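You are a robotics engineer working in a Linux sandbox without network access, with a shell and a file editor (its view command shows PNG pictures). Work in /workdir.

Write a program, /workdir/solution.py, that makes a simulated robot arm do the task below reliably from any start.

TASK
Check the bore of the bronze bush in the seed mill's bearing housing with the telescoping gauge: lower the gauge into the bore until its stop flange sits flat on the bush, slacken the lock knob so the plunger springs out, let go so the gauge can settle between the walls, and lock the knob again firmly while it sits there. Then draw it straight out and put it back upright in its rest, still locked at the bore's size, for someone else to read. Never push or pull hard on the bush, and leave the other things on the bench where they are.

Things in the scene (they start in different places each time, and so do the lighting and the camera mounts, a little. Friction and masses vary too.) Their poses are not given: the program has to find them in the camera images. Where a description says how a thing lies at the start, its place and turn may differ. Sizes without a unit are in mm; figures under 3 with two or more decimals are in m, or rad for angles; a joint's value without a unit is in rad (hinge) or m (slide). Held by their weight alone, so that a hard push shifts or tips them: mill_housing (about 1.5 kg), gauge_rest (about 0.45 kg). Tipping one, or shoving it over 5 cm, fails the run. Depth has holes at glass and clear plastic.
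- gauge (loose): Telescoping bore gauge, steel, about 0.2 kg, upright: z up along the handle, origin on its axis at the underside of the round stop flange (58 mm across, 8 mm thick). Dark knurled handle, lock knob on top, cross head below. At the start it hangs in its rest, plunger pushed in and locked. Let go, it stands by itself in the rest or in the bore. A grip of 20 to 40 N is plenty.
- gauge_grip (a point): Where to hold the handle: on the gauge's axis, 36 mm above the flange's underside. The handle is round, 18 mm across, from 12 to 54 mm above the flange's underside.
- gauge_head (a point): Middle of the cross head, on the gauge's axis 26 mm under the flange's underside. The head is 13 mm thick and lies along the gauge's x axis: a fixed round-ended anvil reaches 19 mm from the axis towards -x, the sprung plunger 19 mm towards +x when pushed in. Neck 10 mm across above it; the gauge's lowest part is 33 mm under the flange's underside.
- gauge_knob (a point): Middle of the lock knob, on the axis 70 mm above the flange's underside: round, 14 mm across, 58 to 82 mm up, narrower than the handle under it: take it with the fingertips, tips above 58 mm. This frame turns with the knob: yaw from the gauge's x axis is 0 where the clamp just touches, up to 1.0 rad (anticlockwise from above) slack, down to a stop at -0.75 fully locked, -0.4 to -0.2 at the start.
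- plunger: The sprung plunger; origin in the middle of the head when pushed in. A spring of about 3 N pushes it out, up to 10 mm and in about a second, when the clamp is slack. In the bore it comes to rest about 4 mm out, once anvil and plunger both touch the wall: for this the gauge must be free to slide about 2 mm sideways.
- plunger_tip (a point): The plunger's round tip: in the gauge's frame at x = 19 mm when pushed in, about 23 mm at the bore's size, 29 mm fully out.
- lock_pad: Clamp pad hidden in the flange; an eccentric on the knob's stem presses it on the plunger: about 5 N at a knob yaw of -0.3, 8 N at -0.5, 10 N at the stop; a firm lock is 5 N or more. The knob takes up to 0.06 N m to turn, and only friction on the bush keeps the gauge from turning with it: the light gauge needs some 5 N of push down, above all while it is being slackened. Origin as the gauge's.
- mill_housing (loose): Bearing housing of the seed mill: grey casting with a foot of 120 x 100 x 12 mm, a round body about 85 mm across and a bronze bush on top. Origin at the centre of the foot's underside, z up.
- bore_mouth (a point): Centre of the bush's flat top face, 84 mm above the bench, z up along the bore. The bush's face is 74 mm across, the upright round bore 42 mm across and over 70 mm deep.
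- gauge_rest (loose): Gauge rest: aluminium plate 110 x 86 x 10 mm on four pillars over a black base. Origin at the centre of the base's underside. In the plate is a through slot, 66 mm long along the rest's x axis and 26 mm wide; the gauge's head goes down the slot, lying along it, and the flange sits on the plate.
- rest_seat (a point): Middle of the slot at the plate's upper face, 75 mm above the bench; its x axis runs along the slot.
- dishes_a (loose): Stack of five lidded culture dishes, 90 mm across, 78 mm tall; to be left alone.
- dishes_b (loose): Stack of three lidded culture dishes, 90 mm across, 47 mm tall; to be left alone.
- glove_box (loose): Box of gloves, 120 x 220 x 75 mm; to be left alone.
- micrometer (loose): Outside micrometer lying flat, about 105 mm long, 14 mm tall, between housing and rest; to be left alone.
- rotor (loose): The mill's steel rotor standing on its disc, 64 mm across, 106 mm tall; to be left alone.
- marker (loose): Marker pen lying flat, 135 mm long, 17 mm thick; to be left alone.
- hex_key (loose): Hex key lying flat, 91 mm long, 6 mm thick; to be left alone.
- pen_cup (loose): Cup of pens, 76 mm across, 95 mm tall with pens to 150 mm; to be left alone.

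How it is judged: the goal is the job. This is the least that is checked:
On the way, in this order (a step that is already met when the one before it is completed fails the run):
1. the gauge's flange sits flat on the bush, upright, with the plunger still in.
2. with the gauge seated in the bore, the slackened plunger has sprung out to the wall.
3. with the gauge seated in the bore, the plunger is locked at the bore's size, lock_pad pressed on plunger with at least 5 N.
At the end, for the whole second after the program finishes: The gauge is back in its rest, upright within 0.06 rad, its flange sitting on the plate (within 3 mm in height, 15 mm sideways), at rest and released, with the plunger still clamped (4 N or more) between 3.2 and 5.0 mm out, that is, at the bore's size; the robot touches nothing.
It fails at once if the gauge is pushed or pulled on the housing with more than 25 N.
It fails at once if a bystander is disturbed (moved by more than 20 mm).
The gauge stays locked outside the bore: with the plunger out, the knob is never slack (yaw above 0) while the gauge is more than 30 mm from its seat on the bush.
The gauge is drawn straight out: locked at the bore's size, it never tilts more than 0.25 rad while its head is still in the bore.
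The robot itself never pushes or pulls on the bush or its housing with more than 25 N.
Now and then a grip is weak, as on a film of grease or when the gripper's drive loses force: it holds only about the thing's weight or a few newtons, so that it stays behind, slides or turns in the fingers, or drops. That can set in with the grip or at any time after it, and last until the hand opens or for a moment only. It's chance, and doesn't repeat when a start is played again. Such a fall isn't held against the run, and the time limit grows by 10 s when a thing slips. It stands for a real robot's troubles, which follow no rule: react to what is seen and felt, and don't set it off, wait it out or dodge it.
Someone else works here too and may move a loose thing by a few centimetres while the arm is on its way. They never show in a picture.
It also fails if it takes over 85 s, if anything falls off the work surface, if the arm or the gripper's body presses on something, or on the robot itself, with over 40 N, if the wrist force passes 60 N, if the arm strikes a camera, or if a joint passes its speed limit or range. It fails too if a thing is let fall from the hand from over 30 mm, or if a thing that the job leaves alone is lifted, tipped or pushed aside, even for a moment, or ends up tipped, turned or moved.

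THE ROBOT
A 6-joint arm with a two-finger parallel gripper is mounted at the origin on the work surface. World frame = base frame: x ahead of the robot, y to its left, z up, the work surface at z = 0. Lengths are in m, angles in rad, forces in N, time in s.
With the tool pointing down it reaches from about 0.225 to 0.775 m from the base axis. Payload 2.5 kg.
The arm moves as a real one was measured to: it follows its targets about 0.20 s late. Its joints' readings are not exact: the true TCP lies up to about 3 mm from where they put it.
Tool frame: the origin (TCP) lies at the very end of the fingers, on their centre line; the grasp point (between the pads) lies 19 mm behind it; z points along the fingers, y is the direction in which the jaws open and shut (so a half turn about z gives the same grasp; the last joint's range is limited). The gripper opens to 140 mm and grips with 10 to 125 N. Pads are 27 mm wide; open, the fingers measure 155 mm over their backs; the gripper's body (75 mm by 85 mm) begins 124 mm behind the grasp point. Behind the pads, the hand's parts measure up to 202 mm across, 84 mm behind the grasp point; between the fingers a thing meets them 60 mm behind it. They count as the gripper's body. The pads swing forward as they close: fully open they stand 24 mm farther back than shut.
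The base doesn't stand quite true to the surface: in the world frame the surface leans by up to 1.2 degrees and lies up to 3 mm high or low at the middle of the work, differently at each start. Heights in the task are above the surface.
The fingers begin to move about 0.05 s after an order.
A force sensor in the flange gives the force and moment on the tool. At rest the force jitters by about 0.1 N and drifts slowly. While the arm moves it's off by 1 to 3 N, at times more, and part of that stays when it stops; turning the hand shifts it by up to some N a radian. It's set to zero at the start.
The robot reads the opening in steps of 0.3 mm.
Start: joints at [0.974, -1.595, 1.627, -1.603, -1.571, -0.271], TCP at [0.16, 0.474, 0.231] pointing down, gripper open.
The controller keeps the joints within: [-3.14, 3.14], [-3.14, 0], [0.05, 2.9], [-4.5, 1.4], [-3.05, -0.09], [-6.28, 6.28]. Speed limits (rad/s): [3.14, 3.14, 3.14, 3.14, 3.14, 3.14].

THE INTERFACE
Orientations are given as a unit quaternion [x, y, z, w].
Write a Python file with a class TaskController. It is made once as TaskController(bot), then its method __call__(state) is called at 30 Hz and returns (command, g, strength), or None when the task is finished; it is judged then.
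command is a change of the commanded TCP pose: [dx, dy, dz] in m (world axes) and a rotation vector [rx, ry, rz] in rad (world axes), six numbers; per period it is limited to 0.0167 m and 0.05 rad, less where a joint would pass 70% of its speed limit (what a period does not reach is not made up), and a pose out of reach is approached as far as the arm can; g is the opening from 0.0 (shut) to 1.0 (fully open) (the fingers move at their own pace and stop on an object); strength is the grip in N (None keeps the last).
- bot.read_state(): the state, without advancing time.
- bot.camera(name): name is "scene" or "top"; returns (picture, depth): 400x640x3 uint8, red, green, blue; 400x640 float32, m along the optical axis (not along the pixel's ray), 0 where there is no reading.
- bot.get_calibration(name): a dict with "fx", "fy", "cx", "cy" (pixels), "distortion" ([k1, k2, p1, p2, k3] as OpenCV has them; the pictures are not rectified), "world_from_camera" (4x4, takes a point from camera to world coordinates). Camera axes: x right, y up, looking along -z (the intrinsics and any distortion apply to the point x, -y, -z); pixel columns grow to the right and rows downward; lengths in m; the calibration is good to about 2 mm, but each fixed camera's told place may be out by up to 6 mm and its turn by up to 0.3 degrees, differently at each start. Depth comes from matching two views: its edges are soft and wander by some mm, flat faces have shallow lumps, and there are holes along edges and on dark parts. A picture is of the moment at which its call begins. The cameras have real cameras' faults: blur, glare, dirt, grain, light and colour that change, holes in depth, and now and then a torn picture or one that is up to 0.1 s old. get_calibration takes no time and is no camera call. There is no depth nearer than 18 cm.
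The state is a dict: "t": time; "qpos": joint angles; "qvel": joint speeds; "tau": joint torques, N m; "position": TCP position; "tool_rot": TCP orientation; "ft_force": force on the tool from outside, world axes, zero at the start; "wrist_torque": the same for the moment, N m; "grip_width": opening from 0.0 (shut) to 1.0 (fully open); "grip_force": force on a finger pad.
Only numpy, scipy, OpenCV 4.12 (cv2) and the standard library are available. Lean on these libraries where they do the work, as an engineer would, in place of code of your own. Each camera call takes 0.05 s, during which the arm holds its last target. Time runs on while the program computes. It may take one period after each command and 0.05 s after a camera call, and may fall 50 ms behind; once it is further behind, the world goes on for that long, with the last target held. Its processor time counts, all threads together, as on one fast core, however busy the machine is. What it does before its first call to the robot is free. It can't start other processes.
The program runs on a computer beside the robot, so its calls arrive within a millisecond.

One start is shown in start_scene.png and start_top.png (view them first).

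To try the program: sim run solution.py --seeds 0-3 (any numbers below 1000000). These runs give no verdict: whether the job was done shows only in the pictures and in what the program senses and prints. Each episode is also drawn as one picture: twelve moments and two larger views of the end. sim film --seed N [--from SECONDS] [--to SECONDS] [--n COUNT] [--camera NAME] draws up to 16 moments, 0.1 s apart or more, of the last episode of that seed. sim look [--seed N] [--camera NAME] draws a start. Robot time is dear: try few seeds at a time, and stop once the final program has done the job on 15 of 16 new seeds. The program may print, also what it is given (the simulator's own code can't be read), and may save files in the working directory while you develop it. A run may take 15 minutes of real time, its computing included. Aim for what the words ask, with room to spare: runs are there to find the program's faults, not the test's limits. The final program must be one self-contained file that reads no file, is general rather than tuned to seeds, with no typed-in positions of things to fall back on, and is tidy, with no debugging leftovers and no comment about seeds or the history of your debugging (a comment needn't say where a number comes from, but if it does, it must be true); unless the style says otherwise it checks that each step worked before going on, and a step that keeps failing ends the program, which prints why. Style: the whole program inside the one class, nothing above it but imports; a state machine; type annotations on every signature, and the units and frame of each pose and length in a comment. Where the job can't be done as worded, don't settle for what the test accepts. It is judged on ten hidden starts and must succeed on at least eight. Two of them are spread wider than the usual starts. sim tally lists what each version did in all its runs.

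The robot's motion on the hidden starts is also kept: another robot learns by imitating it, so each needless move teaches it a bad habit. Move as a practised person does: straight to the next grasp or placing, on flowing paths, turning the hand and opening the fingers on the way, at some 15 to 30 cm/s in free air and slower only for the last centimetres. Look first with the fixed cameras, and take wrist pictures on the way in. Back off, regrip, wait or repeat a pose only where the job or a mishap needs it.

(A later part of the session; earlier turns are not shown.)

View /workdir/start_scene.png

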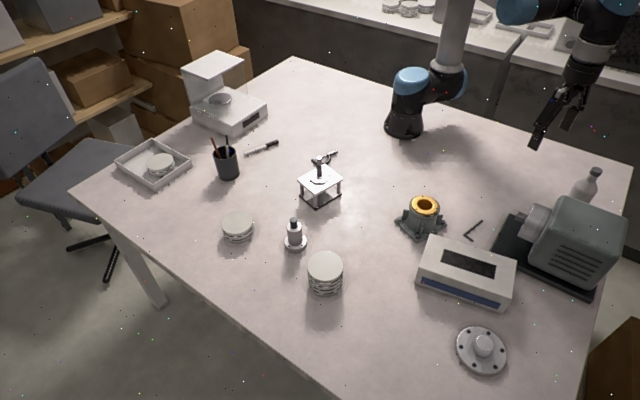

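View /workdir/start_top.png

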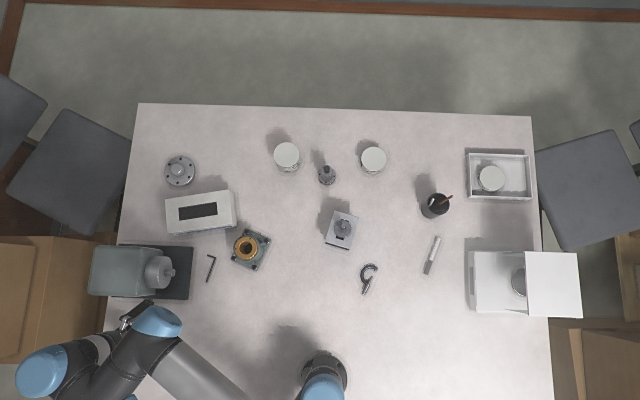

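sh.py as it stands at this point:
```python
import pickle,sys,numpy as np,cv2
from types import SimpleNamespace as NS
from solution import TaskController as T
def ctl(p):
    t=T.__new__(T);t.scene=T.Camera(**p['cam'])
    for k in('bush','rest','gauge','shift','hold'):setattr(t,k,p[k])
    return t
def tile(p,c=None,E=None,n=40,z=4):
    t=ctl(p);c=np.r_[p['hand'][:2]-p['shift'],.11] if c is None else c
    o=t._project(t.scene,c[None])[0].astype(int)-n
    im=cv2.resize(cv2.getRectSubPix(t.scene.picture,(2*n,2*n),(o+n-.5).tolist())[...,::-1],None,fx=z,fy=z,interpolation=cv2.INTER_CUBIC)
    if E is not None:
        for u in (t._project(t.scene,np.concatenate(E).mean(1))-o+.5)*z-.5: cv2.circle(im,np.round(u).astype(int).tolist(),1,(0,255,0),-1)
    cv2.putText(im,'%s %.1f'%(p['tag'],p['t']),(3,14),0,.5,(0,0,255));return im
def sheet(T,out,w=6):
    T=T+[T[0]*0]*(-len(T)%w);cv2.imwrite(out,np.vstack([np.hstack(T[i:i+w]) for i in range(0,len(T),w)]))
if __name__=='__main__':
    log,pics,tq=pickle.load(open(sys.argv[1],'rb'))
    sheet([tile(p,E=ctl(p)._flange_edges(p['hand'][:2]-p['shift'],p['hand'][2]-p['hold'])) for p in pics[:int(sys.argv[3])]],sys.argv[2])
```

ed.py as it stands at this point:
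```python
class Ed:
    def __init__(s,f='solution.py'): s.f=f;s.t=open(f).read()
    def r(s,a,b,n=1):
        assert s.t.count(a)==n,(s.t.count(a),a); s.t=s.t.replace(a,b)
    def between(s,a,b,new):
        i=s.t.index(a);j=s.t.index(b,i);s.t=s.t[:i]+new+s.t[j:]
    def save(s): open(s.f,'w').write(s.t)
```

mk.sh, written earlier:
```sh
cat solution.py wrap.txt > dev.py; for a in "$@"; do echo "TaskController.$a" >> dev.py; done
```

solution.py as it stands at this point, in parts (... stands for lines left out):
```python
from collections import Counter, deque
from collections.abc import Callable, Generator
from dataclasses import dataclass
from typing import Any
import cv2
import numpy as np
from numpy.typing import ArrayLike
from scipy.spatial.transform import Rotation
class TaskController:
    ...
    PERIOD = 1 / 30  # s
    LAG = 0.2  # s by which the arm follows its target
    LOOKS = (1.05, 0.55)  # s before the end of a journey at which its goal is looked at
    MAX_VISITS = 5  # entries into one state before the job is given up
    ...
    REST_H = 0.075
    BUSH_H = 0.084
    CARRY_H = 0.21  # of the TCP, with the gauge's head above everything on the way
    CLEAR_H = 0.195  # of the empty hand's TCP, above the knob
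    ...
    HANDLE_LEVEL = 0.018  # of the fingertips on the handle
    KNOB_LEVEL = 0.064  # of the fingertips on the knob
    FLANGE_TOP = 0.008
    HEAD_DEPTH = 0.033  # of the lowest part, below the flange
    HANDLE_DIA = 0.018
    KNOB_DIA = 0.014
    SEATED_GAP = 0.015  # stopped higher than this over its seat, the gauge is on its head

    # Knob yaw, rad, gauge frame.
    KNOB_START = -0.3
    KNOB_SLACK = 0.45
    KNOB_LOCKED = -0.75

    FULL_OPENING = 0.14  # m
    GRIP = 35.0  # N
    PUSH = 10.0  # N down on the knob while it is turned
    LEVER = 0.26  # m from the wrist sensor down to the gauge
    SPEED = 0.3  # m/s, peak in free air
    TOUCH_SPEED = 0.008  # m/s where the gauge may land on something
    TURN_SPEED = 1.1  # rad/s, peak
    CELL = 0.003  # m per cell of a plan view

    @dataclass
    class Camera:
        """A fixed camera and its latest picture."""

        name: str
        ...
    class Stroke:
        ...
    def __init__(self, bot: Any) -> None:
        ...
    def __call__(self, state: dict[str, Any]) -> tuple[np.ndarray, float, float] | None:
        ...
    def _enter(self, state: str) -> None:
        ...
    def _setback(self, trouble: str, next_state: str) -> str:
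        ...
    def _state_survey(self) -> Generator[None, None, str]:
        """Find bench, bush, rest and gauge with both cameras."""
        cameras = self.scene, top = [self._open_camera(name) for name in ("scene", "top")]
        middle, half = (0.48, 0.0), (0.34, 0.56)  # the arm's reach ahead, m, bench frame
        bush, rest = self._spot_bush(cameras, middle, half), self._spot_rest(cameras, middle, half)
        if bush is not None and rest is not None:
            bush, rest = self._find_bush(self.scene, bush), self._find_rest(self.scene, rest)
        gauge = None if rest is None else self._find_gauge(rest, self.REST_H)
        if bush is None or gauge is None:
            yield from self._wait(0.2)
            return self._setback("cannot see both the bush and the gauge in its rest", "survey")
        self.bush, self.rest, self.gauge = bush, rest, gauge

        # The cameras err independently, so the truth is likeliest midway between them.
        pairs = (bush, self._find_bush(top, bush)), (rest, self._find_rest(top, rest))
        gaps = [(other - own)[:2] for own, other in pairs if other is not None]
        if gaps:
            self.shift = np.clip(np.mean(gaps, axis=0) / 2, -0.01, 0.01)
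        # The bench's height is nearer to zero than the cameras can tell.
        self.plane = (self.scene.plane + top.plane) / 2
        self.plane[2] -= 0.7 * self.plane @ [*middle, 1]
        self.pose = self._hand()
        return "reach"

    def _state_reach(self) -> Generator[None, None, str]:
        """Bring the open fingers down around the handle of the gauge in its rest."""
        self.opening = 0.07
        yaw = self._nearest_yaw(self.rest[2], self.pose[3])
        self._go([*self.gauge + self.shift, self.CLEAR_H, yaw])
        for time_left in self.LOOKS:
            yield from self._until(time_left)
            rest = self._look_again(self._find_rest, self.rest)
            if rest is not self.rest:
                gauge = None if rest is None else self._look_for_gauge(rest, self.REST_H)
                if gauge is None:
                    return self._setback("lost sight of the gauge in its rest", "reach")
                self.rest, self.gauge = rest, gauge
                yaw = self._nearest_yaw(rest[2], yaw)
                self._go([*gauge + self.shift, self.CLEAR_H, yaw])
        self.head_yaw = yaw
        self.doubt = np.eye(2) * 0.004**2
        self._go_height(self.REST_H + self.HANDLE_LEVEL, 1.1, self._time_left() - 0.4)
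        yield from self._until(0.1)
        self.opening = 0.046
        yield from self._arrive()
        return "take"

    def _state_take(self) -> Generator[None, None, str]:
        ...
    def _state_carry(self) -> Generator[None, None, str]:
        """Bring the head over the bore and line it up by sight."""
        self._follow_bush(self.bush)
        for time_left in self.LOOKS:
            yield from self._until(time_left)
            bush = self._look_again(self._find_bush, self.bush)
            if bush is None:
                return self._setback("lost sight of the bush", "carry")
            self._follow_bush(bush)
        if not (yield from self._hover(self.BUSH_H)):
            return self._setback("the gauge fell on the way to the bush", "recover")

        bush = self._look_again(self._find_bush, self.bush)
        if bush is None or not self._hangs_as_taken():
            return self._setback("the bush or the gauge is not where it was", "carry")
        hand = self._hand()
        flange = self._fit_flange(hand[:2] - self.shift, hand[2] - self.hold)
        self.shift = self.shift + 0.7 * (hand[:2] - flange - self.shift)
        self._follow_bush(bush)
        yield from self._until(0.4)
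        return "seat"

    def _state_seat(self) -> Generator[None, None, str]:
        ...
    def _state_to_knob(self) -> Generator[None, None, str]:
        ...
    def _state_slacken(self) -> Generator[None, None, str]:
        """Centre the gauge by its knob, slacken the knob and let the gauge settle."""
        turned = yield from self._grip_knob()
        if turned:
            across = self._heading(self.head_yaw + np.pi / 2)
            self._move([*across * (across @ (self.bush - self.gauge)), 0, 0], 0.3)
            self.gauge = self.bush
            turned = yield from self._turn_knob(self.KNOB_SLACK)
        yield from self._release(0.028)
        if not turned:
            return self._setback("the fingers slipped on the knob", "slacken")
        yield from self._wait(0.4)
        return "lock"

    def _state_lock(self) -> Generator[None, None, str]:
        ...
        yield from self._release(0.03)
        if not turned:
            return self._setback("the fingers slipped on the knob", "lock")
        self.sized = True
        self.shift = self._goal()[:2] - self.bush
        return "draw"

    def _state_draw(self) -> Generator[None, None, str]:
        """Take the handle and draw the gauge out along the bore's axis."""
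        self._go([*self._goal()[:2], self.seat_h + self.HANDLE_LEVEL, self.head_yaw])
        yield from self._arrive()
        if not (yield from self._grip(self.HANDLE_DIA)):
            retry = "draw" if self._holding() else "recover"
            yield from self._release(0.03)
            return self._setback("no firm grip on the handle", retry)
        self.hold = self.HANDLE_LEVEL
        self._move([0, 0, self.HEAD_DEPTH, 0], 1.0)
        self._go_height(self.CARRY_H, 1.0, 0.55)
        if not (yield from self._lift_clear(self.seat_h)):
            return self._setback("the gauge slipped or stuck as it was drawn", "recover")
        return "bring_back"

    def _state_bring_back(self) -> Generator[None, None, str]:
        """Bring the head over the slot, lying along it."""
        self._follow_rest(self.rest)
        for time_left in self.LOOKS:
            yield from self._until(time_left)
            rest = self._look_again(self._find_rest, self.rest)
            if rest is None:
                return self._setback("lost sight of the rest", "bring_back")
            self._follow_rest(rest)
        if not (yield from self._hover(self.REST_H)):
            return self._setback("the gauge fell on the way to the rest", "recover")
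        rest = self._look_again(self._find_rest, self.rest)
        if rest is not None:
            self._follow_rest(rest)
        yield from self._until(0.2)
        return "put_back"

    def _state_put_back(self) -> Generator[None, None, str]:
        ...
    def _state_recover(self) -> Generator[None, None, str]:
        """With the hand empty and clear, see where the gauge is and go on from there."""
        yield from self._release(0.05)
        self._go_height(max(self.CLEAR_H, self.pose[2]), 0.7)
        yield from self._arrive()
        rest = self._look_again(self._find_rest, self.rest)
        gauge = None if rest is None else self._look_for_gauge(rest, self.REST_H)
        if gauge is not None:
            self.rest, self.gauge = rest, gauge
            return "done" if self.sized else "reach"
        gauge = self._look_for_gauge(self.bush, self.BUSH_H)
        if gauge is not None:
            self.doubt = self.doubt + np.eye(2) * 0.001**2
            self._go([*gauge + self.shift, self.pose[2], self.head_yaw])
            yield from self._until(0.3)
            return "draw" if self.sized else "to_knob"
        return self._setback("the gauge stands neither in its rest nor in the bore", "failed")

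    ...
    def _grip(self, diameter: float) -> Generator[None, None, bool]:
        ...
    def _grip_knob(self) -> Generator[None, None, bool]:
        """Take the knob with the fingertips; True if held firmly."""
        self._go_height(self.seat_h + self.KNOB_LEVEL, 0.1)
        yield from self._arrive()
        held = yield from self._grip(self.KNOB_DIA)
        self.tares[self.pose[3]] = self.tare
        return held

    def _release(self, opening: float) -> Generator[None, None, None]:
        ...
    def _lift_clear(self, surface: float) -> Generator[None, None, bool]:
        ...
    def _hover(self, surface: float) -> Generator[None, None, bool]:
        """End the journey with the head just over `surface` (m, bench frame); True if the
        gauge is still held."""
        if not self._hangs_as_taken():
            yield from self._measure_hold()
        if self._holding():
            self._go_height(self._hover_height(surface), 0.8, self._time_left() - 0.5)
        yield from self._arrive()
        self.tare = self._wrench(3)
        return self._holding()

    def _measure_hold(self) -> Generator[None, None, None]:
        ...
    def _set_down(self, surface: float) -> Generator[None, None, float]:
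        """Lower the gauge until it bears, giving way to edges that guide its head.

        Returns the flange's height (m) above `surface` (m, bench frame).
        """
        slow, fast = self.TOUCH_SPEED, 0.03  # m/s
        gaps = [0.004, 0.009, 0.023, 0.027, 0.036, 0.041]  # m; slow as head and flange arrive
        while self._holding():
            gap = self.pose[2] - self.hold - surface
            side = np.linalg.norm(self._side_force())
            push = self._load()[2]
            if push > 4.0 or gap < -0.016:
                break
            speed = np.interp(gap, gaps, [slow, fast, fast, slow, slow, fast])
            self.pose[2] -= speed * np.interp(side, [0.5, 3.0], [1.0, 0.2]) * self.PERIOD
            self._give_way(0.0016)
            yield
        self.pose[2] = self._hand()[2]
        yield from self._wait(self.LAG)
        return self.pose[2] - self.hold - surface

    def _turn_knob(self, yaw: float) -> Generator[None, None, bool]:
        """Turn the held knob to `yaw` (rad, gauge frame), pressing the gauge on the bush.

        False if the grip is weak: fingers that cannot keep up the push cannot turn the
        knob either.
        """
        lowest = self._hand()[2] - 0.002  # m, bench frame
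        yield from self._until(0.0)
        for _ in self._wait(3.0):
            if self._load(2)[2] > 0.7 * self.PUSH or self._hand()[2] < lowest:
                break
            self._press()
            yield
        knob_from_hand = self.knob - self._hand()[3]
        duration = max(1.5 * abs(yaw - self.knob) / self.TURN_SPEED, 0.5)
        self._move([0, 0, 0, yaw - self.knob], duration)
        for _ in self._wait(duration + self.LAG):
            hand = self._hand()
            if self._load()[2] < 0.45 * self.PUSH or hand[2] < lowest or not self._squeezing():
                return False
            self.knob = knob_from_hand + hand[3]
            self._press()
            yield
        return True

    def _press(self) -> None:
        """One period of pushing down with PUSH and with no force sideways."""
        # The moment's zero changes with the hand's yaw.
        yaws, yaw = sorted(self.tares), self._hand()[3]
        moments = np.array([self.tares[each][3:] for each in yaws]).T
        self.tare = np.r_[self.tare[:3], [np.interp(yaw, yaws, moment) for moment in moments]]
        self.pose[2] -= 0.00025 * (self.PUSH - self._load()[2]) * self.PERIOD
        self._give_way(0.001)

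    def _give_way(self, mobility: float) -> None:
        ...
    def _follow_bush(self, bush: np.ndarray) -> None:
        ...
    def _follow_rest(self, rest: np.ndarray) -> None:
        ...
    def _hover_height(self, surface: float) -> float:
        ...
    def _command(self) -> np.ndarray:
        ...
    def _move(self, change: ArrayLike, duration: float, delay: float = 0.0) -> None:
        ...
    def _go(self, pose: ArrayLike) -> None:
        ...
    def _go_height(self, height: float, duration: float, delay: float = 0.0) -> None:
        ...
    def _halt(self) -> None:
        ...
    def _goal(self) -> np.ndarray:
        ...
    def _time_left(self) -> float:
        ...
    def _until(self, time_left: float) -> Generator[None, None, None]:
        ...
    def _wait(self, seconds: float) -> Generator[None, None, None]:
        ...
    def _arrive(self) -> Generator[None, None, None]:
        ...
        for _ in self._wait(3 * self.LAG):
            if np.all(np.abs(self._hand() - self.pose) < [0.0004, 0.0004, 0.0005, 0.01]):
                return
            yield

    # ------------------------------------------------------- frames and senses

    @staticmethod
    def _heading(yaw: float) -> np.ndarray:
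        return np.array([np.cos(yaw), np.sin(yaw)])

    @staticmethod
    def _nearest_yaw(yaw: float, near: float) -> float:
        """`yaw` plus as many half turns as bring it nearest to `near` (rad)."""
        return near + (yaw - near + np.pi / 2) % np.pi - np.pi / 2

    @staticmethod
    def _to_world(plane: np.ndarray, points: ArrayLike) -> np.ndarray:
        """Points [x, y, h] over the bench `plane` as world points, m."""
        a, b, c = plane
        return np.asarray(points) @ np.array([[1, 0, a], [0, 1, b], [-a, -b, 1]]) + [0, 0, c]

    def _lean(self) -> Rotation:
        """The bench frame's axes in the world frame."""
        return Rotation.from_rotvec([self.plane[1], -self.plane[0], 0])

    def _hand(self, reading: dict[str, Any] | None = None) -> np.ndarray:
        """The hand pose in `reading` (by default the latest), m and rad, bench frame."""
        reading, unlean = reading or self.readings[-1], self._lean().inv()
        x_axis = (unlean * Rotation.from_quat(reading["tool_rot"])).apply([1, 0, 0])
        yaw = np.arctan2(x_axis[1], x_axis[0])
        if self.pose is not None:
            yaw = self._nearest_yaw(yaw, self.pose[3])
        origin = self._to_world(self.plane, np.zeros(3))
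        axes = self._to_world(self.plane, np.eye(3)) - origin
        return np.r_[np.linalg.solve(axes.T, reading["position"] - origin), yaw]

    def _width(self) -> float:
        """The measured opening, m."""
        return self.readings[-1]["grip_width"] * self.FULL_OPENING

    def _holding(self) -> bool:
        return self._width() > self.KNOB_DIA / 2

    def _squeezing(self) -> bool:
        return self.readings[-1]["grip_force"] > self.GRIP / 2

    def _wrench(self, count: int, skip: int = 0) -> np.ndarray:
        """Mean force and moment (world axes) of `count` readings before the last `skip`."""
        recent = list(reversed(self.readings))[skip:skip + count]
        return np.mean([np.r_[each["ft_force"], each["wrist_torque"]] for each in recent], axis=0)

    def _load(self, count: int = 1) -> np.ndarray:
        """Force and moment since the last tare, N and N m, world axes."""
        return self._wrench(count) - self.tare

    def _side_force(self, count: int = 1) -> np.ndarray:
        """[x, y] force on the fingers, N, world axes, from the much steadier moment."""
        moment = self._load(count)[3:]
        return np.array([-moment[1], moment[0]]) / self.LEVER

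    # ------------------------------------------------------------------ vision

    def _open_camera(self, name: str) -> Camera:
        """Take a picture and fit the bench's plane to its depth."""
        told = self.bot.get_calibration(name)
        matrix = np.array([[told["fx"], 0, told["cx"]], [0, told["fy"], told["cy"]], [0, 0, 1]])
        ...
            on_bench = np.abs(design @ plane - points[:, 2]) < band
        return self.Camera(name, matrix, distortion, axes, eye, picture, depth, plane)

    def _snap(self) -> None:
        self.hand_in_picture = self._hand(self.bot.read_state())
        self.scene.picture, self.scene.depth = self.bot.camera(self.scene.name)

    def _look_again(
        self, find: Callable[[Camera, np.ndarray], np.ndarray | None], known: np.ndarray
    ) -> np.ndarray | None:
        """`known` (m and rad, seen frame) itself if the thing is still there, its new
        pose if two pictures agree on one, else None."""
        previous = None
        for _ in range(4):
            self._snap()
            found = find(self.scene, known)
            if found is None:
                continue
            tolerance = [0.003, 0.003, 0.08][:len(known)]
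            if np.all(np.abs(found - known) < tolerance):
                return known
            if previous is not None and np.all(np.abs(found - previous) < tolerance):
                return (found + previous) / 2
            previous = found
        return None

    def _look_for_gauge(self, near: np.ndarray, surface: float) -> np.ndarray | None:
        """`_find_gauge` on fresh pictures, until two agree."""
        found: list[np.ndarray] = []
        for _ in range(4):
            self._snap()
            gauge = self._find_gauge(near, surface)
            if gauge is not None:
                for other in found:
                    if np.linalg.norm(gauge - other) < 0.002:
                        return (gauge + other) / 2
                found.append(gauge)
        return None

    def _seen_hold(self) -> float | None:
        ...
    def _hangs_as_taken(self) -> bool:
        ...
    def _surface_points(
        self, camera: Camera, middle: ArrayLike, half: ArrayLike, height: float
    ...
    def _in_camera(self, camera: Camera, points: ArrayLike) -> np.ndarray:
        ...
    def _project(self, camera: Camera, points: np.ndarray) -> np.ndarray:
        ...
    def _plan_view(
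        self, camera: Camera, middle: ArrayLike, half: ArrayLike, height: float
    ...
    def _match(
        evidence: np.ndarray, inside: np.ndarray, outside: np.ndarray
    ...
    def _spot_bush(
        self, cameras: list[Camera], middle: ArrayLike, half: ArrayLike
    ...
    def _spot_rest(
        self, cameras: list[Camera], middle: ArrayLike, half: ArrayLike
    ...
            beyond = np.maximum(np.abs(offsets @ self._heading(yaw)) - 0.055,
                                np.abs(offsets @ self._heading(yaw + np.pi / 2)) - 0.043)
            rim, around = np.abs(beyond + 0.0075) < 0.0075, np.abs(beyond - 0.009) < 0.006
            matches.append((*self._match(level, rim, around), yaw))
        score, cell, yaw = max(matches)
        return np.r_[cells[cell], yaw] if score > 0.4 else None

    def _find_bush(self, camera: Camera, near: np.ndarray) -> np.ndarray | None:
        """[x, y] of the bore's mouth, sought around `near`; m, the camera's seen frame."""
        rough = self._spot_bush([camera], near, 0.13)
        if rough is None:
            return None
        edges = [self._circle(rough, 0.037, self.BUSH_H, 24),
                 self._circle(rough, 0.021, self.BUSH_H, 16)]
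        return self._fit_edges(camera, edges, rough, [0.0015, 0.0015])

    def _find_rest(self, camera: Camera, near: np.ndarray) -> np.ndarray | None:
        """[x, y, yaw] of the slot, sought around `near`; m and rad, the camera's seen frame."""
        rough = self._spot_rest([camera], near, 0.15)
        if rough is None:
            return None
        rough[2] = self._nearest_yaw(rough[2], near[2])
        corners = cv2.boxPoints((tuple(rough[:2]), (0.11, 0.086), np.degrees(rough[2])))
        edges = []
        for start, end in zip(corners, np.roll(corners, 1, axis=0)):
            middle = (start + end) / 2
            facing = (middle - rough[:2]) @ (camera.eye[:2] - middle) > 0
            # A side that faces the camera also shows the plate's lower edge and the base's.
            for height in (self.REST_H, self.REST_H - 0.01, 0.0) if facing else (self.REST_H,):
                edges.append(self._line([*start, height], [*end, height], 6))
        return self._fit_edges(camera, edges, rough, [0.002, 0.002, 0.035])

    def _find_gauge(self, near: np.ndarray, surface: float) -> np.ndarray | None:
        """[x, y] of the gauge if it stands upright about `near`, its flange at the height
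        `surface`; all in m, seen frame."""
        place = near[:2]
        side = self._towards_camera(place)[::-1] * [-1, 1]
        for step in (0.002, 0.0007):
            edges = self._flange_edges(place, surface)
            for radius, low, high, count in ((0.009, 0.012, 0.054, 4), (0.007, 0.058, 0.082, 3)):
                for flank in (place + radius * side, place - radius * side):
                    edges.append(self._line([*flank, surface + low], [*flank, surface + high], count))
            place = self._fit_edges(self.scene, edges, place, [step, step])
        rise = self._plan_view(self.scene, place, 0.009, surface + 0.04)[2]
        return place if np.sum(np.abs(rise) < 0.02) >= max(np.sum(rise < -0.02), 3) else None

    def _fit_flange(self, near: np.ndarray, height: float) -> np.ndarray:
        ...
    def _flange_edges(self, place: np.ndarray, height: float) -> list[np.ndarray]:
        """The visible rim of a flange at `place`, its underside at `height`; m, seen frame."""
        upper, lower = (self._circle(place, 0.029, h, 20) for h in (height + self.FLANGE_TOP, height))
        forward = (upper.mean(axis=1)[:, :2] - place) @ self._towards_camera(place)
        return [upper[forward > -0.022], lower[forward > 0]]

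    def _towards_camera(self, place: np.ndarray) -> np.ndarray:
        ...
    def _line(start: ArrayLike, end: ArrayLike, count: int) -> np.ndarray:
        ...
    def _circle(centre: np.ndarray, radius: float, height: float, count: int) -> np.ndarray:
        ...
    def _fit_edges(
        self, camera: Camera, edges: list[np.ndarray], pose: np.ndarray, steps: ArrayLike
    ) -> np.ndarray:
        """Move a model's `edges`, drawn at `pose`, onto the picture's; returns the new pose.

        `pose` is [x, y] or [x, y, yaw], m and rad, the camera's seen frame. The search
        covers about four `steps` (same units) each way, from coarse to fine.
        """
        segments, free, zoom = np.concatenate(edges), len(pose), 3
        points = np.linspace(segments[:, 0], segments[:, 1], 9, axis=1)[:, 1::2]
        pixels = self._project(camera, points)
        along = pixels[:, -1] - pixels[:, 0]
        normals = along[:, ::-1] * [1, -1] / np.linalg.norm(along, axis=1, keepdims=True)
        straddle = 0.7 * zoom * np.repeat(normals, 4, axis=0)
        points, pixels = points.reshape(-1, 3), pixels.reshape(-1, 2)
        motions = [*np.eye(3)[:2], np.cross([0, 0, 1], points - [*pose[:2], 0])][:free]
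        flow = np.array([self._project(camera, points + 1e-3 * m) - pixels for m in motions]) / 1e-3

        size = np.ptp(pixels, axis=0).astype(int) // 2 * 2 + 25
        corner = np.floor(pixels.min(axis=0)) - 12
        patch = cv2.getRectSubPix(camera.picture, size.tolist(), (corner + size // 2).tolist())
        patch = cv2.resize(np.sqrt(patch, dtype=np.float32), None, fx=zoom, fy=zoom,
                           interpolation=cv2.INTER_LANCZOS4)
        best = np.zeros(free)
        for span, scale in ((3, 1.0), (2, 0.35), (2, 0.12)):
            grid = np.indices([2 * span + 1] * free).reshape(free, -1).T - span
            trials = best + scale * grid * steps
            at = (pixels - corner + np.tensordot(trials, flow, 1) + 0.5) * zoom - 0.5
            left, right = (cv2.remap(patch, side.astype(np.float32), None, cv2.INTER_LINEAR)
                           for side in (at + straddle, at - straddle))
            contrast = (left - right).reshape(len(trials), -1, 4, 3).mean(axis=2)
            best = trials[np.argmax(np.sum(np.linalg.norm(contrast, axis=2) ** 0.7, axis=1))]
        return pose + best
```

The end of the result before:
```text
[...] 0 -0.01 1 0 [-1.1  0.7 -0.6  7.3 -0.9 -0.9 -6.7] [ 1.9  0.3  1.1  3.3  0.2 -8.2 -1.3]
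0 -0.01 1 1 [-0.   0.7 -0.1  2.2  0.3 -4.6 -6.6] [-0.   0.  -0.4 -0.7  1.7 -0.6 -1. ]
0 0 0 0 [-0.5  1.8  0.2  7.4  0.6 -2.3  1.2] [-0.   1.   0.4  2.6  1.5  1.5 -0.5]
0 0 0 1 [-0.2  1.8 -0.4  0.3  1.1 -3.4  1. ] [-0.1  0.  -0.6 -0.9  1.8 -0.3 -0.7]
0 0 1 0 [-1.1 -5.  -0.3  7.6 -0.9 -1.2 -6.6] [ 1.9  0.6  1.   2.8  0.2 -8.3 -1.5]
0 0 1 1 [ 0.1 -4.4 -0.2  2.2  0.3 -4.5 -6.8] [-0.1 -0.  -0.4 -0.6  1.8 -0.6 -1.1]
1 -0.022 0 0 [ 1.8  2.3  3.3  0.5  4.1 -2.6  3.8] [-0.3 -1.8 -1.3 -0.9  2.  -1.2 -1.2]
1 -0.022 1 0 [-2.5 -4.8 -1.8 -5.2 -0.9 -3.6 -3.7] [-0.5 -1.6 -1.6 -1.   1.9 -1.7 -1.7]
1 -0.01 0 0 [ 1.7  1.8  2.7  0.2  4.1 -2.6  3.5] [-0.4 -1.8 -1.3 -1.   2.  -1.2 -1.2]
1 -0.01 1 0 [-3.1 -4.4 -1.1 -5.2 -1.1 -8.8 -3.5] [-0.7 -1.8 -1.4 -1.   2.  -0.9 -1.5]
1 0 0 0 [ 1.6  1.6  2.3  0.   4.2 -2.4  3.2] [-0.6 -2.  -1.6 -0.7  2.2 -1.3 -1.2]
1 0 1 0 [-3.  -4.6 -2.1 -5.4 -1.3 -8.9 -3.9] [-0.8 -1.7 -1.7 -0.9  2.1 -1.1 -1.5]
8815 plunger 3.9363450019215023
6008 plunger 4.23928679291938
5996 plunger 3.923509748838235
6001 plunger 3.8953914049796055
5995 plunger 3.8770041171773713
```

```bash
cd /workdir; cat > t5.py <<'E'
from sh import *
import glob
from scipy.spatial.transform import Rotation as Ro
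np.set_printoptions(precision=0,suppress=True,linewidth=200)
for f in sorted(glob.glob('data/r_*.pkl')):
    log,pics,_=pickle.load(open(f,'rb'))
    M=np.array([-Ro.from_quat(l['tool_rot']).inv().apply(l['wrist_torque'])[2] for l in log])*1e3;o=[]
    for i,l in enumerate(log):
        if l['tag'] in('slacken','lock') and l['w']>.02 and log[i-1]['w']==0:
            b=M[i+3:i+7].mean();o.append((l['tag'],np.array([M[i-k-6:i-k].mean()-b for k in(12,6,0)])))
    print(f,*o)
E
python3 t5.py
```

```text
data/r_0.29568_5995.pkl ('slacken', array([-28., -21., -17.])) ('lock', array([49., 35., 62.]))
data/r_0.31741_8815.pkl ('slacken', array([ -8., -16., -10.])) ('lock', array([46., 43., 49.]))
data/r_0.32078_5996.pkl ('slacken', array([-38., -19.,  -5.])) ('lock', array([93., 70., 44.]))
data/r_0.32611_6008.pkl ('slacken', array([-34., -24., -16.])) ('lock', array([55., 41., 29.]))
data/r_0.32830_5485.pkl ('slacken', array([-33., -35., -23.])) ('lock', array([76., 58., 63.]))
data/r_0.32830_8794.pkl ('slacken', array([-31., -25., -22.])) ('lock', array([57., 47., 22.]))
data/r_0.33099_5486.pkl ('slacken', array([  9., -12.,  -7.])) ('lock', array([36., 39., 50.]))
data/r_0.33099_8838.pkl ('slacken', array([  6.,  -6., -22.])) ('lock', array([49., 53., 65.]))
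data/r_0.36515_6001.pkl ('slacken', array([ 36.,  13., -18.])) ('lock', array([-29.,   3.,  19.]))
```

```bash
cd /workdir; cat > t6.py <<'E'
from sh import *
import glob
np.set_printoptions(precision=2,suppress=True,linewidth=200)
for f in sorted(glob.glob('data/r_*.pkl')):
    log,pics,_=pickle.load(open(f,'rb'));print(f[-9:-4],end=' ')
    for corner in(0,1):
        R=[]
        for p in [p for p in pics if p['tag'] in('reach','bring_back','put_back')][:7]:
            t=ctl(p);cells,_,rise=t._plan_view(t.scene,(.48,0),(.34,.56),.075)
            lv=(.5*(abs(rise)<.012)-.5*(rise<-.02)).astype('f4');o=np.dstack(np.mgrid[-28:29,-28:29])*.003;S=-9
            for y in np.arange(0,np.pi,np.pi/24):
                b=np.maximum(abs(o@t._heading(y))-.055,abs(o@t._heading(y+np.pi/2))-.043)
                rim,ar=abs(b+.0075)<.0075,abs(b-.009)<.006
                if corner: rim=(b<0)&(np.linalg.norm(o,axis=2)>.048)
                S=np.maximum(S,cv2.filter2D(lv,-1,(rim/rim.sum()-ar/ar.sum()).astype('f4'),borderType=0))
            d=np.linalg.norm(cells-t.rest[:2],axis=2);R.append((S[d<.04].max(),S[d>.04].max()))
        R=np.array(R);print(R[:,0],'other %.2f'%R[:,1].max(),end=' | ')
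    print()
E
python3 t6.py
```

```text
_5995 [0.7  0.76 0.83 0.84 0.68 0.76 0.74] other 0.53 | [0.69 0.73 0.81 0.83 0.65 0.73 0.7 ] other 0.51 | 
_8815 [0.72 0.73 0.75 0.77 0.65 0.69 0.72] other 0.59 | [0.65 0.64 0.67 0.64 0.56 0.61 0.63] other 0.59 | 
_5996 [0.67 0.64 0.69 0.67 0.62 0.68 0.63] other 0.54 | [0.65 0.59 0.65 0.62 0.63 0.61 0.56] other 0.54 | 
_6008 [0.76 0.74 0.78 0.83 0.7  0.74 0.73] other 0.57 | [0.74 0.71 0.75 0.78 0.7  0.74 0.7 ] other 0.56 | 
_5485 [0.64 0.59 0.71 0.54 0.6  0.69 0.65] other 0.55 | [0.54 0.49 0.66 0.5  0.48 0.59 0.56] other 0.54 | 
_8794 [0.65 0.62] other 0.54 | [0.56 0.54] other 0.53 | 
_5486 [0.75 0.76 0.81 0.8  0.67 0.75 0.77] other 0.52 | [0.73 0.72 0.8  0.78 0.61 0.72 0.73] other 0.51 | 
_8838 [0.76 0.78 0.85 0.81 0.79 0.66 0.65] other 0.52 | [0.77 0.76 0.82 0.79 0.77 0.65 0.63] other 0.49 | 
_6001 [0.72 0.63 0.68 0.63 0.77 0.73 0.63] other 0.54 | [0.68 0.63 0.65 0.61 0.74 0.65 0.59] other 0.53 |
```

```bash
cd /workdir; python3 - <<'E'
from ed import Ed
e=Ed()
e.between("    @staticmethod\n    def _match(","    def _find_bush(",'''    @staticmethod
    def _match(evidence: np.ndarray, inside: np.ndarray, outside: np.ndarray) -> np.ndarray:
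        """For each cell, the contrast of `evidence` between two masks centred on it."""
        kernel = inside / inside.sum() - outside / outside.sum()
        return cv2.filter2D(evidence.astype(np.float32), -1, kernel.astype(np.float32),
                            borderType=cv2.BORDER_CONSTANT)

    def _spot_bush(
        self, cameras: list[Camera], middle: ArrayLike, half: ArrayLike
    ) -> np.ndarray | None:
        """Rough [x, y] of a bronze ring at the bush's height; all in m, seen frame."""
        evidence = []
        for camera in cameras:
            cells, colour, rise = self._plan_view(camera, middle, np.add(half, 0.05), self.BUSH_H)
            yellowness = colour @ [1, 1, -2] / (colour.sum(axis=2) + 30)
            evidence.append(np.where(np.abs(rise) > 0.03, 0, yellowness - np.median(yellowness)))
        radius = np.hypot(*np.mgrid[-16:17, -16:17]) * self.CELL
        ring, around = np.abs(radius - 0.029) < 0.007, np.abs(radius - 0.0435) < 0.0045
        scores = self._match(np.mean(evidence, axis=0), ring, around)
        _, score, _, (column, row) = cv2.minMaxLoc(scores)
        return cells[row, column] if score > 0.05 else None

    def _spot_rest(
        self, cameras: list[Camera], middle: ArrayLike, half: ArrayLike, with_gauge: bool
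    ) -> np.ndarray | None:
        """Rough [x, y, yaw] of a plate of the rest's size and height; m and rad, seen frame.

        `with_gauge` favours a plate with something slim standing on its middle.
        """
        offsets = np.dstack(np.mgrid[-28:29, -28:29]) * self.CELL
        radius, view = np.linalg.norm(offsets, axis=2), np.add(half, 0.07)
        level = handle = 0.0
        for camera in cameras:
            cells, _, rise = self._plan_view(camera, middle, view, self.REST_H)
            level += (0.5 * (np.abs(rise) < 0.012) - 0.5 * (rise < -0.02)) / len(cameras)
            if with_gauge:
                tall = self._plan_view(camera, middle, view, self.REST_H + 0.06)[2] > -0.03
                slim = self._match(tall, radius < 0.007, np.abs(radius - 0.04) < 0.01)
                handle += 0.4 * cv2.dilate(slim, np.ones((5, 5))) / len(cameras)
        allowed = np.all(np.abs(cells - middle[:2]) < half, axis=2).astype(np.uint8)
        matches = []
        for yaw in np.arange(-np.pi / 2, np.pi / 2, np.pi / 24):
            beyond = np.maximum(np.abs(offsets @ self._heading(yaw)) - 0.055,
                                np.abs(offsets @ self._heading(yaw + np.pi / 2)) - 0.043)
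            rim, around = np.abs(beyond + 0.0075) < 0.0075, np.abs(beyond - 0.012) < 0.006
            _, score, _, cell = cv2.minMaxLoc(self._match(level, rim, around) + handle, allowed)
            matches.append((score, cell, yaw))
        score, (column, row), yaw = max(matches)
        return np.r_[cells[row, column], yaw] if score > 0.4 else None

''')
e.r("self._spot_bush([camera], near, 0.13)","self._spot_bush([camera], near, self.NUDGE)")
e.r("self._spot_rest([camera], near, 0.15)","self._spot_rest([camera], near, self.NUDGE, with_gauge=False)")
e.r("        bush, rest = self._spot_bush(cameras, middle, half), self._spot_rest(cameras, middle, half)\n",
    "        bush = self._spot_bush(cameras, middle, half)\n        rest = self._spot_rest(cameras, middle, half, with_gauge=True)\n")
e.r("(0.48, 0.0), (0.34, 0.56)","(0.5, 0.0), (0.3, 0.52)")
e.r("    CELL = 0.003","    NUDGE = 0.07  # m, the farthest a thing is sought from where it was last seen\n    CELL = 0.003")
e.r("TOUCH_SPEED = 0.008","TOUCH_SPEED = 0.007")
e.r("self.TOUCH_SPEED, 0.03 ","self.TOUCH_SPEED, 0.022 ")
e.r("[0.004, 0.009, 0.023, 0.027, 0.036, 0.041]","[0.003, 0.009, 0.025, 0.028, 0.035, 0.04]")
e.r('''        if rough is None:
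            return None
        edges = [self._circle(rough''','''        if rough is None:
            return None
        hidden = self._plan_view(camera, rough, 0.033, self.BUSH_H)[2] > 0.03
        if hidden.mean() > 0.5:
            return None
        edges = [self._circle(rough''')
e.r('''            edges = self._flange_edges(place, surface)
''','''            edges = self._flange_edges(place, surface)
            if surface == self.BUSH_H:
                # The flange's side mirrors the bronze, and its far rim merges with the housing's.
                del edges[1:]
''')
e.r('''        """The visible rim of a flange at `place`, its underside at `height`; m, seen frame."""''',
'''        """Near upper, far upper and lower rim of a flange at `place`, its underside at
        `height`; m, seen frame."""''')
e.r("return [upper[forward > -0.022], lower[forward > 0]]","near = forward > -0.01\n        return [upper[near], upper[~near & (forward > -0.022)], lower[forward > 0]]")
e.r('''        straddle = 0.7''','''        # Segments with something well in front of them, such as the hand, do not count.
        middles = pixels.mean(axis=1, dtype=np.float32)[None]
        depths = cv2.remap(camera.depth, middles, None, cv2.INTER_NEAREST)[0]
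        expected = self._in_camera(camera, segments.mean(axis=1))[:, 2]
        visible = (depths == 0) | (depths > expected - 0.035)
        straddle = 0.7''')
e.r("np.argmax(np.sum(np.linalg.norm(contrast, axis=2) ** 0.7, axis=1))","np.argmax(np.linalg.norm(contrast, axis=2) ** 0.7 @ visible)")
e.between("    def _look_again(","    def _look_for_gauge(",'''    def _look_again(
        self, find: Callable[[Camera, np.ndarray], np.ndarray | None], known: np.ndarray
    ) -> np.ndarray:
        """A thing's new pose if two pictures agree that it has been moved, else `known`
        itself (m and rad, seen frame)."""
        tolerance = np.array([0.005, 0.005, 0.1])[:len(known)]
        sightings: list[np.ndarray] = []
        for _ in range(4):
            self._snap()
            found = find(self.scene, known)
            if found is None or np.all(np.abs(found - known) < tolerance):
                break
            for other in sightings:
                if np.all(np.abs(found - other) < 0.6 * tolerance):
                    return (found + other) / 2
            sightings.append(found)
        return known

''')
e.r("gauge = None if rest is None else self._look_for_gauge(rest, self.REST_H)","gauge = self._look_for_gauge(rest, self.REST_H)",2)
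e.r('''                    return self._setback("lost sight of the gauge in its rest", "reach")''','''                    continue''')
e.r('''            bush = self._look_again(self._find_bush, self.bush)
            if bush is None:
                return self._setback("lost sight of the bush", "carry")
            self._follow_bush(bush)
''','''            self._follow_bush(self._look_again(self._find_bush, self.bush))
''')
e.r('''        if bush is None or not self._hangs_as_taken():
            return self._setback("the bush or the gauge is not where it was", "carry")
''','''        if not self._hangs_as_taken():
            yield from self._measure_hold()
''')
e.r('''            rest = self._look_again(self._find_rest, self.rest)
            if rest is None:
                return self._setback("lost sight of the rest", "bring_back")
            self._follow_rest(rest)
''','''            self._follow_rest(self._look_again(self._find_rest, self.rest))
''')
e.r('''        rest = self._look_again(self._find_rest, self.rest)
        if rest is not None:
            self._follow_rest(rest)
''','''        self._follow_rest(self._look_again(self._find_rest, self.rest))
        if not self._hangs_as_taken():
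            yield from self._measure_hold()
''')
e.between("        turned = yield from self._grip_knob()","    def _state_draw(",'''        torque = None
        if (yield from self._grip_knob()):
            across = self._heading(self.head_yaw + np.pi / 2)
            self._move([*0.8 * across * (across @ (self.bush - self.gauge)), 0, 0], 0.2)
            self.gauge = self.bush
            torque = yield from self._turn_knob(self.KNOB_SLACK)
        if torque is None:
            return self._setback("the fingers slipped on the knob", "slacken")
        if torque > self.SLACK_TORQUE:
            self.knob -= 0.25
            return self._setback("the knob is still tight", "slacken")
        yield from self._wait(0.3)
        return "lock"

    def _state_lock(self) -> Generator[None, None, str]:
        """Lock the knob without shifting the settled gauge."""
        along = self._heading(self.head_yaw)
        self.doubt = self.doubt + np.outer(along, along) * 0.0015**2
        torque = None
        if (yield from self._grip_knob()):
            torque = yield from self._turn_knob(self.KNOB_LOCKED)
        if torque is None:
            return self._setback("the fingers slipped on the knob", "lock")
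        if torque < self.LOCK_TORQUE:
            self.knob += 0.25
            return self._setback("the knob does not tighten", "lock")
        self.sized = True
        self.shift = self._goal()[:2] - self.bush
        return "draw"

''')
e.r("    KNOB_LOCKED = -0.75\n","    KNOB_LOCKED = -0.75\n    SLACK_TORQUE = 0.05  # N m, more than a slack knob takes\n    LOCK_TORQUE = 0.025  # N m, less than a clamping knob takes\n")
e.r('''        self.tares[self.pose[3]] = self.tare
        return held''','''        self.tares[self.pose[3]] = self.tare
        if not held:
            yield from self._release(0.028)
        return held''')
e.r("Take the knob with the fingertips; True if held firmly.","Take the knob with the fingertips; True if held firmly, else let go again.")
e.between("    def _turn_knob(","        lowest =",'''    def _turn_knob(self, yaw: float) -> Generator[None, None, float | None]:
        """Turn the held knob to `yaw` (rad, gauge frame) while pressing down, and let go.

        Returns the torque (N m) that the last part of the turn took, or None if the
        grip was weak: fingers that cannot keep up the push cannot turn the knob either.
        """
''')
e.between("        for _ in self._wait(duration + self.LAG):","    def _press(",'''        last_part = []  # (hand yaw, force and moment)
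        for _ in self._wait(duration + self.LAG):
            hand = self._hand()
            if self._load()[2] < 0.45 * self.PUSH or hand[2] < lowest or not self._squeezing():
                yield from self._release(0.028)
                return None
            self.knob = knob_from_hand + hand[3]
            if abs(yaw - self.knob) < 0.25:
                last_part.append((hand[3], self._wrench(1)))
            self._press()
            yield
        yield from self._release(0.028)
        yield from self._wait(0.1)
        self.tares[self.pose[3]] = self._wrench(4)
        load = np.mean([wrench - self._tare_at(at) for at, wrench in last_part], axis=0)
        return float(-np.sign(yaw) * self._lean().inv().apply(load[3:])[2])

    def _tare_at(self, yaw: float) -> np.ndarray:
        """The wrist sensor's zero (N and N m, world axes), which changes with the hand's yaw."""
        yaws = sorted(self.tares)
        table = np.array([self.tares[each] for each in yaws])
        return np.array([np.interp(yaw, yaws, column) for column in table.T])

''')
e.between("        # The moment's zero changes","        self.pose[2] -= 0.00025","        self.tare = np.r_[self.tare[:3], self._tare_at(self._hand()[3])[3:]]\n")
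e.save()
w=Ed('wrap.txt')
w.r("print('turn',r,","print('turn',r and round(r*1e3),")
w.r("D=np.array(D);D=D[np.flatnonzero(np.r_[True,D[1:,0]<.12])[-1]:];E.append(D[0,1])",
    "D=np.array(D);g=D[:,0]-(np.median(D[-18:-8,0]) if len(D)>10 else 0);E.append(np.polyfit(g[-4:],D[-4:,1],1)[1] if len(D)>4 else np.nan)")
w.r(".006,.022)",".007,.022)")
w.r("s._move([0,0,-.0205,0],.8);yield from s._wait(1.1);","s.hold=.018;yield from Base._set_down(s,s.REST_H);")
w.save()
E
cat > t7.py <<'E'
from sh import *
import glob,time
np.set_printoptions(precision=3,suppress=True,linewidth=200)
mm=cv2.minMaxLoc
for f in sorted(glob.glob('data/g_*.pkl')):
    d=pickle.load(open(f,'rb'));S=[]
    t=T(NS(read_state=lambda:d['st'],camera=lambda n:d[n][0],get_calibration=lambda n:d[n+'_cal']))
    t0=time.time();t(d['st']);t0=time.time()-t0
    cv2.minMaxLoc=lambda a,m=None:(S.append(a*m),mm(a,m))[1]
    t._spot_rest([t.scene,t._open_camera('top')],(.5,0),(.3,.52),True);cv2.minMaxLoc=mm
    S=np.max(S,0);_,a,_,c=mm(S);cv2.circle(S,c,15,0,-1)
    print(t.state,t.rest,t.gauge,t.bush,'%.2f vs %.2f  %.2fs'%(a,S.max(),t0))
E
python3 t7.py; sh mk.sh; sim run dev.py --seeds 8-15
```

```text
reach [ 0.568 -0.164  0.081] [ 0.57  -0.162] [0.617 0.139] 1.12 vs 0.59  0.30s
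reach [ 0.647 -0.12  -0.45 ] [ 0.645 -0.124] [0.481 0.085] 1.12 vs 0.64  0.27s
reach [ 0.448 -0.304 -0.227] [ 0.446 -0.308] [0.489 0.236] 1.03 vs 0.65  0.27s
reach [ 0.539 -0.1   -0.309] [ 0.539 -0.097] [0.528 0.128] 1.15 vs 0.64  0.26s
reach [ 0.51  -0.217  0.227] [ 0.51  -0.215] [0.604 0.087] 1.08 vs 0.66  0.29s
reach [0.587 0.253 0.344] [0.59  0.257] [ 0.566 -0.256] 1.08 vs 0.58  0.28s
seed 8: ran (29.0 s, 0.32 s of it while the program computed)
  peaks (forces smoothed over 0.04 s; joint_speed as a share of its limit): {'wrist_N': 5.92, 'joint_speed': 0.26}; upsets: ['mill_housing was moved 16 mm at 9.5 s']
  printed:
    bush [545.1 188.9] rest [ 502.5 -140.1 -122.8] g-r [ 0.8 -2.1] shift [-3.8 -1.5]
    grip [0.1 0.9] take 7.6 shift [-3.7 -0.5]; hold 20.7 hold 18.0 carry 10.1 shift [-3.6 -1.6]; set gap 33.0 gave [-0.  0.] peak 6.4 hold 18.0
    12.2 s, seat: the head landed beside the bore
    hold 25.0 hold 23.3 hold 23.1 hold 22.7 hold 21.7 carry 13.7 shift [-2.1 -1.1]; set gap 28.3 gave [-0.  0.] peak 8.1 hold 23.1
    16.5 s, seat: the head landed beside the bore
    hold 23.0 hold 21.7 carry 17.4 shift [-1.8 -0.9]; set gap 28.3 gave [-0.1  0. ] peak 8.7 hold 23.1
    20.2 s, seat: the head landed beside the bore
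    hold 22.6 hold 19.8 carry 21.1 shift [-1.5 -0.8]; set gap 28.5 gave [-0.  0.] peak 7.7 hold 23.1
    23.9 s, seat: the head landed beside the bore
    hold 22.5 hold 21.2 carry 24.8 shift [-1.4 -0.8]; set gap 28.3 gave [-0.  0.] peak 8.8 hold 23.1
    27.6 s, seat: the head landed beside the bore
    Giving up after 'seat': the head landed beside the bore.
    saved 0.35095_6685
seed 9: ran (51.48 s, 0.32 s of it while the program computed)
  peaks (forces smoothed over 0.04 s; joint_speed as a share of its limit): {'wrist_N': 17.31, 'joint_speed': 0.34}; upsets: ['mill_housing was moved 22 mm at 8.3 s']
  printed:
    bush [ 425.1 -207.2] rest [488.5 206.9 409.1] g-r [3.8 1.8] shift [ 4.4 -1. ]
    grip [ 1.1 -2.6] take 6.0 shift [ 5.5 -3.6]; hold 21.6 hold 26.2 hold 72.8 hold 21.9 hold 23.5 carry 9.6 shift [ 8.8 -0.7]; set gap 27.9 gave [-0.5 -0.3] peak 8.0 hold 23.5
    12.1 s, seat: the head landed beside the bore
    hold 12.5 hold 20.9 hold 12.6 hold 13.7 hold 12.4 carry 14.1 shift [ 5.5 -4. ]; set gap 7.5 gave [0. 0.] peak 21.7 hold 13.7
    seated g-b [0.5 0.8] across 0.5
    grip [-6.6 -2.7] turn 28 [48, 49, 46, 38, 28, -5] moved [-0.8 -0.  -0.4] side 2.1 Fz 0.5..10.4
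    grip [0. 0.] turn 42 [29, 28, 20, 19, 24, 43, 32, 34, 14] moved [ 0.2 -0.1 -0.4] side 2.9 Fz -0.1..10.8
    lock 25.9 shift [-0.9 -7.7]; grip [0. 0.] hold 19.1 hold 16.9 set gap -0.6 gave [-0.  0.] peak 9.7 hold 18.0
    DONE at 37.0
    grip [0. 0.] PLUNGER 3.90 [15.3 -8.8]
    The gauge is back in its rest, locked at the bore's size.
    saved 0.33752_6725
seed 10: ran (47.68 s, 0.24 s of it while the program computed)
  peaks (forces smoothed over 0.04 s; joint_speed as a share of its limit): {'wrist_N': 10.39, 'joint_speed': 0.34}
  printed:
    bush [626.  168.7] rest [ 611.5 -113.5  357.7] g-r [2.6 2.9] shift [-2.  -3.3]
    grip [ 1.  -2.6] take 7.6 shift [-1. -6.]; hold 17.8 hold 17.0 carry 9.7 shift [ 0.5 -5.1]; set gap -0.6 gave [-0.  0.] peak 8.1 hold 18.0
    seated g-b [-1.7 -0.6] across 0.0
    grip [-3.8 -1.3] turn 6 [70, 63, 56, 34, 23, 8] moved [-1.   0.2 -0.5] side 2.2 Fz -0.1..10.8
    grip [-0.4 -0.2] turn 40 [34, 35, 26, 29, 28, 35, 47, 47, 16] moved [ 0.6 -0.6 -0.6] side 2.1 Fz -0.1..11.2
    lock 23.1 shift [-3.6 -7. ]; grip [0. 0.] hold 17.3 hold 19.0 set gap 0.3 gave [-0.  0.] peak 7.8 hold 18.0
    DONE at 33.4
    grip [0. 0.] PLUNGER 4.10 [ 10.6 -13.3]
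    The gauge is back in its rest, locked at the bore's size.
    saved 0.36424_6712
seed 11: ran (46.86 s, 0.26 s of it while the program computed)
  peaks (forces smoothed over 0.04 s; joint_speed as a share of its limit): {'wrist_N': 10.65, 'joint_speed': 0.46}
  printed:
    bush [566.1 151.5] rest [ 509.1 -188.7 -369.9] g-r [-3.2 -4.2] shift [-1.3  3.3]
    grip [3.3 8.4] take 7.1 shift [ 2.  11.8]; hold 19.9 hold 21.8 carry 9.6 shift [-0.1  8.4]; set gap 3.2 gave [ 1.7 -0.7] peak 7.3 hold 18.0
    seated g-b [0.2 1.8] across -1.7
    grip [ 4.2 -1.7] turn 19 [-10, 5, 16, 16, 11, 7] moved [-0.6 -1.1 -0.5] side 2.0 Fz -0.9..10.8
    grip [-0.5  0.1] turn 47 [20, 10, 23, 31, 32, 39, 39, 33, 22] moved [-0.5 -0.3 -0.5] side 1.8 Fz -0.3..10.7
    lock 22.6 shift [4.7 4.8]; grip [0. 0.] hold 21.9 hold 22.3 set gap 2.7 gave [0. 0.] peak 9.2 hold 18.0
    DONE at 32.9
    grip [0. 0.] PLUNGER 4.19 [  8.3 -15.6]
    The gauge is back in its rest, locked at the bore's size.
    saved 0.30762_6709
seed 12: ran (47.88 s, 0.24 s of it while the program computed)
  peaks (forces smoothed over 0.04 s; joint_speed as a share of its limit): {'wrist_N': 10.38, 'joint_speed': 0.48}
  printed:
    bush [ 607.  -184.8] rest [ 561.5  303.5 -392.7] g-r [ 1.3 -2.9] shift [0.3 2. ]
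    grip [-1.3 -3.2] take 6.0 shift [-1.  -1.1]; hold 16.1 hold 18.7 carry 9.1 shift [-1.  -0.9]; set gap 0.2 gave [-0.  0.] peak 8.7 hold 18.0
    seated g-b [1.3 0.7] across -1.2
    grip [0. 0.] turn 17 [3, 5, 5, 15, 8, 5] moved [-0.5 -0.5 -0.5] side 2.0 Fz -0.5..10.7
    grip [-1.7  0.6] turn 51 [38, 30, 44, 50, 58, 56, 56, 60, 46] moved [-0.6  1.1 -0.5] side 1.7 Fz -0.0..10.8
    lock 22.1 shift [-3.3 -0. ]; grip [0. 0.] hold 17.5 hold 19.0 set gap 0.3 gave [-0.  0.] peak 7.9 hold 18.0
    DONE at 33.4
    grip [0. 0.] PLUNGER 3.80 [ 13.3 -10.9]
    The gauge is back in its rest, locked at the bore's size.
    saved 0.31373_6763
seed 13: ran (52.77 s, 0.25 s of it while the program computed)
  peaks (forces smoothed over 0.04 s; joint_speed as a share of its limit): {'wrist_N': 10.78, 'joint_speed': 0.44}; upsets: ['mill_housing was moved 32 mm at 3.1 s']
  printed:
    bush [442. -92.] rest [ 540.5   71.1 -492.4] g-r [-1.8 -4.5] shift [2.9 0.8]
    grip [0.3 0.6] hold 14.8 hold 18.3 hold 15.4 set gap -9.7 gave [0.  0.2] peak 8.6 hold 18.0
    8.4 s, take: the gauge slipped as it was lifted
    take 8.4 shift [3.2 1.3]; grip [-2.4 -4.4] take 13.7 shift [ 0.8 -3.1]; hold 21.7 hold 19.8 carry 15.7 shift [ 2.7 -2.3]; set gap 0.3 gave [ 0. -0.] peak 9.9 hold 18.0
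    seated g-b [4.1 3.2] across -4.7
    grip [0. 0.] turn 26 [83, 78, 58, 39, 12, 18] moved [-1.9 -2.4 -0.4] side 2.4 Fz -0.5..11.3
    grip [-2.6  1.2] turn 44 [15, 22, 18, 19, 37, 51, 44, 42, 23] moved [-0.2 -0.  -0.4] side 1.9 Fz 0.4..11.2
    lock 28.3 shift [-1.5 -3.8]; grip [0. 0.] hold 19.3 hold 21.9 set gap 0.4 gave [-0.  0.] peak 9.6 hold 18.0
    DONE at 38.4
    grip [0. 0.] PLUNGER 3.89 [ 13.5 -10.7]
    The gauge is back in its rest, locked at the bore's size.
    saved 0.35919_6817
seed 14: ran (47.34 s, 0.24 s of it while the program computed)
  peaks (forces smoothed over 0.04 s; joint_speed as a share of its limit): {'wrist_N': 10.13, 'joint_speed': 0.34}
  printed:
    bush [ 646.2 -197.2] rest [623.3 230.3 221.2] g-r [4.2 3.6] shift [-2.3  0.1]
    grip [ 1.6 -7.3] take 6.0 shift [-0.7 -7.2]; hold 18.8 hold 20.4 carry 8.9 shift [ 1.2 -5.9]; set gap 0.9 gave [-0.  0.] peak 6.0 hold 18.0
    seated g-b [0.5 1.4] across 1.3
    grip [-3.4 -0.7] turn 21 [0, 0, 14, 12, 15, -1] moved [-0.6 -0.5 -0.5] side 2.0 Fz 0.4..11.1
    grip [-1.2 -0.4] turn 38 [23, 23, 27, 35, 39, 36, 53, 33, 15] moved [ 0.  -0.2 -0.6] side 1.8 Fz -0.4..10.8
    lock 22.1 shift [-3.5 -7.9]; grip [0. 0.] hold 20.2 hold 19.5 set gap 0.4 gave [0. 0.] peak 7.2 hold 18.0
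    DONE at 33.0
    grip [0. 0.] PLUNGER 4.17 [14.1 -9.7]
    The gauge is back in its rest, locked at the bore's size.
    saved 0.33009_6790
seed 15: ran (48.79 s, 0.23 s of it while the program computed)
  peaks (forces smoothed over 0.04 s; joint_speed as a share of its limit): {'wrist_N': 10.03, 'joint_speed': 0.34}
  printed:
    bush [638.5 153.8] rest [ 612.7 -209.3 -153.6] g-r [-2.5 -3.5] shift [1.6 1. ]
    grip [0.4 2.3] take 8.0 shift [2.  3.3]; hold 15.4 hold 15.5 carry 10.6 shift [-0.8  0. ]; set gap -0.6 gave [-0.  0.] peak 7.6 hold 18.0
    seated g-b [1.8 1.9] across 2.2
    grip [ 4.5 -0.8] turn 22 [-53, -38, -11, -4, 9, 19] moved [-0.8 -1.7 -0.5] side 2.0 Fz 0.1..10.9
    grip [-2.4  0.2] turn 26 [17, 17, 18, 26, 15, 30, 16, 24, -1] moved [-1.1  0.9 -0.7] side 1.8 Fz -0.4..10.6
    lock 23.8 shift [-0.1 -1.2]; grip [0. 0.] hold 16.2 hold 18.9 set gap 0.4 gave [0. 0.] peak 6.7 hold 18.0
    DONE at 34.4
    grip [0. 0.] PLUNGER 3.95 [ 11.8 -12.2]
    The gauge is back in its rest, locked at the bore's size.
    saved 0.31333_6806
seed 8 drawn, picture: /workdir/pics/film_26_8.png
seed 9 drawn, picture: /workdir/pics/film_26_9.png
seed 10 drawn, picture: /workdir/pics/film_26_10.png
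seed 11 drawn, picture: /workdir/pics/film_26_11.png
seed 12 drawn, picture: /workdir/pics/film_26_12.png
seed 13 drawn, picture: /workdir/pics/film_26_13.png
seed 14 drawn, picture: /workdir/pics/film_26_14.png
seed 15 drawn, picture: /workdir/pics/film_26_15.png
8 run
```

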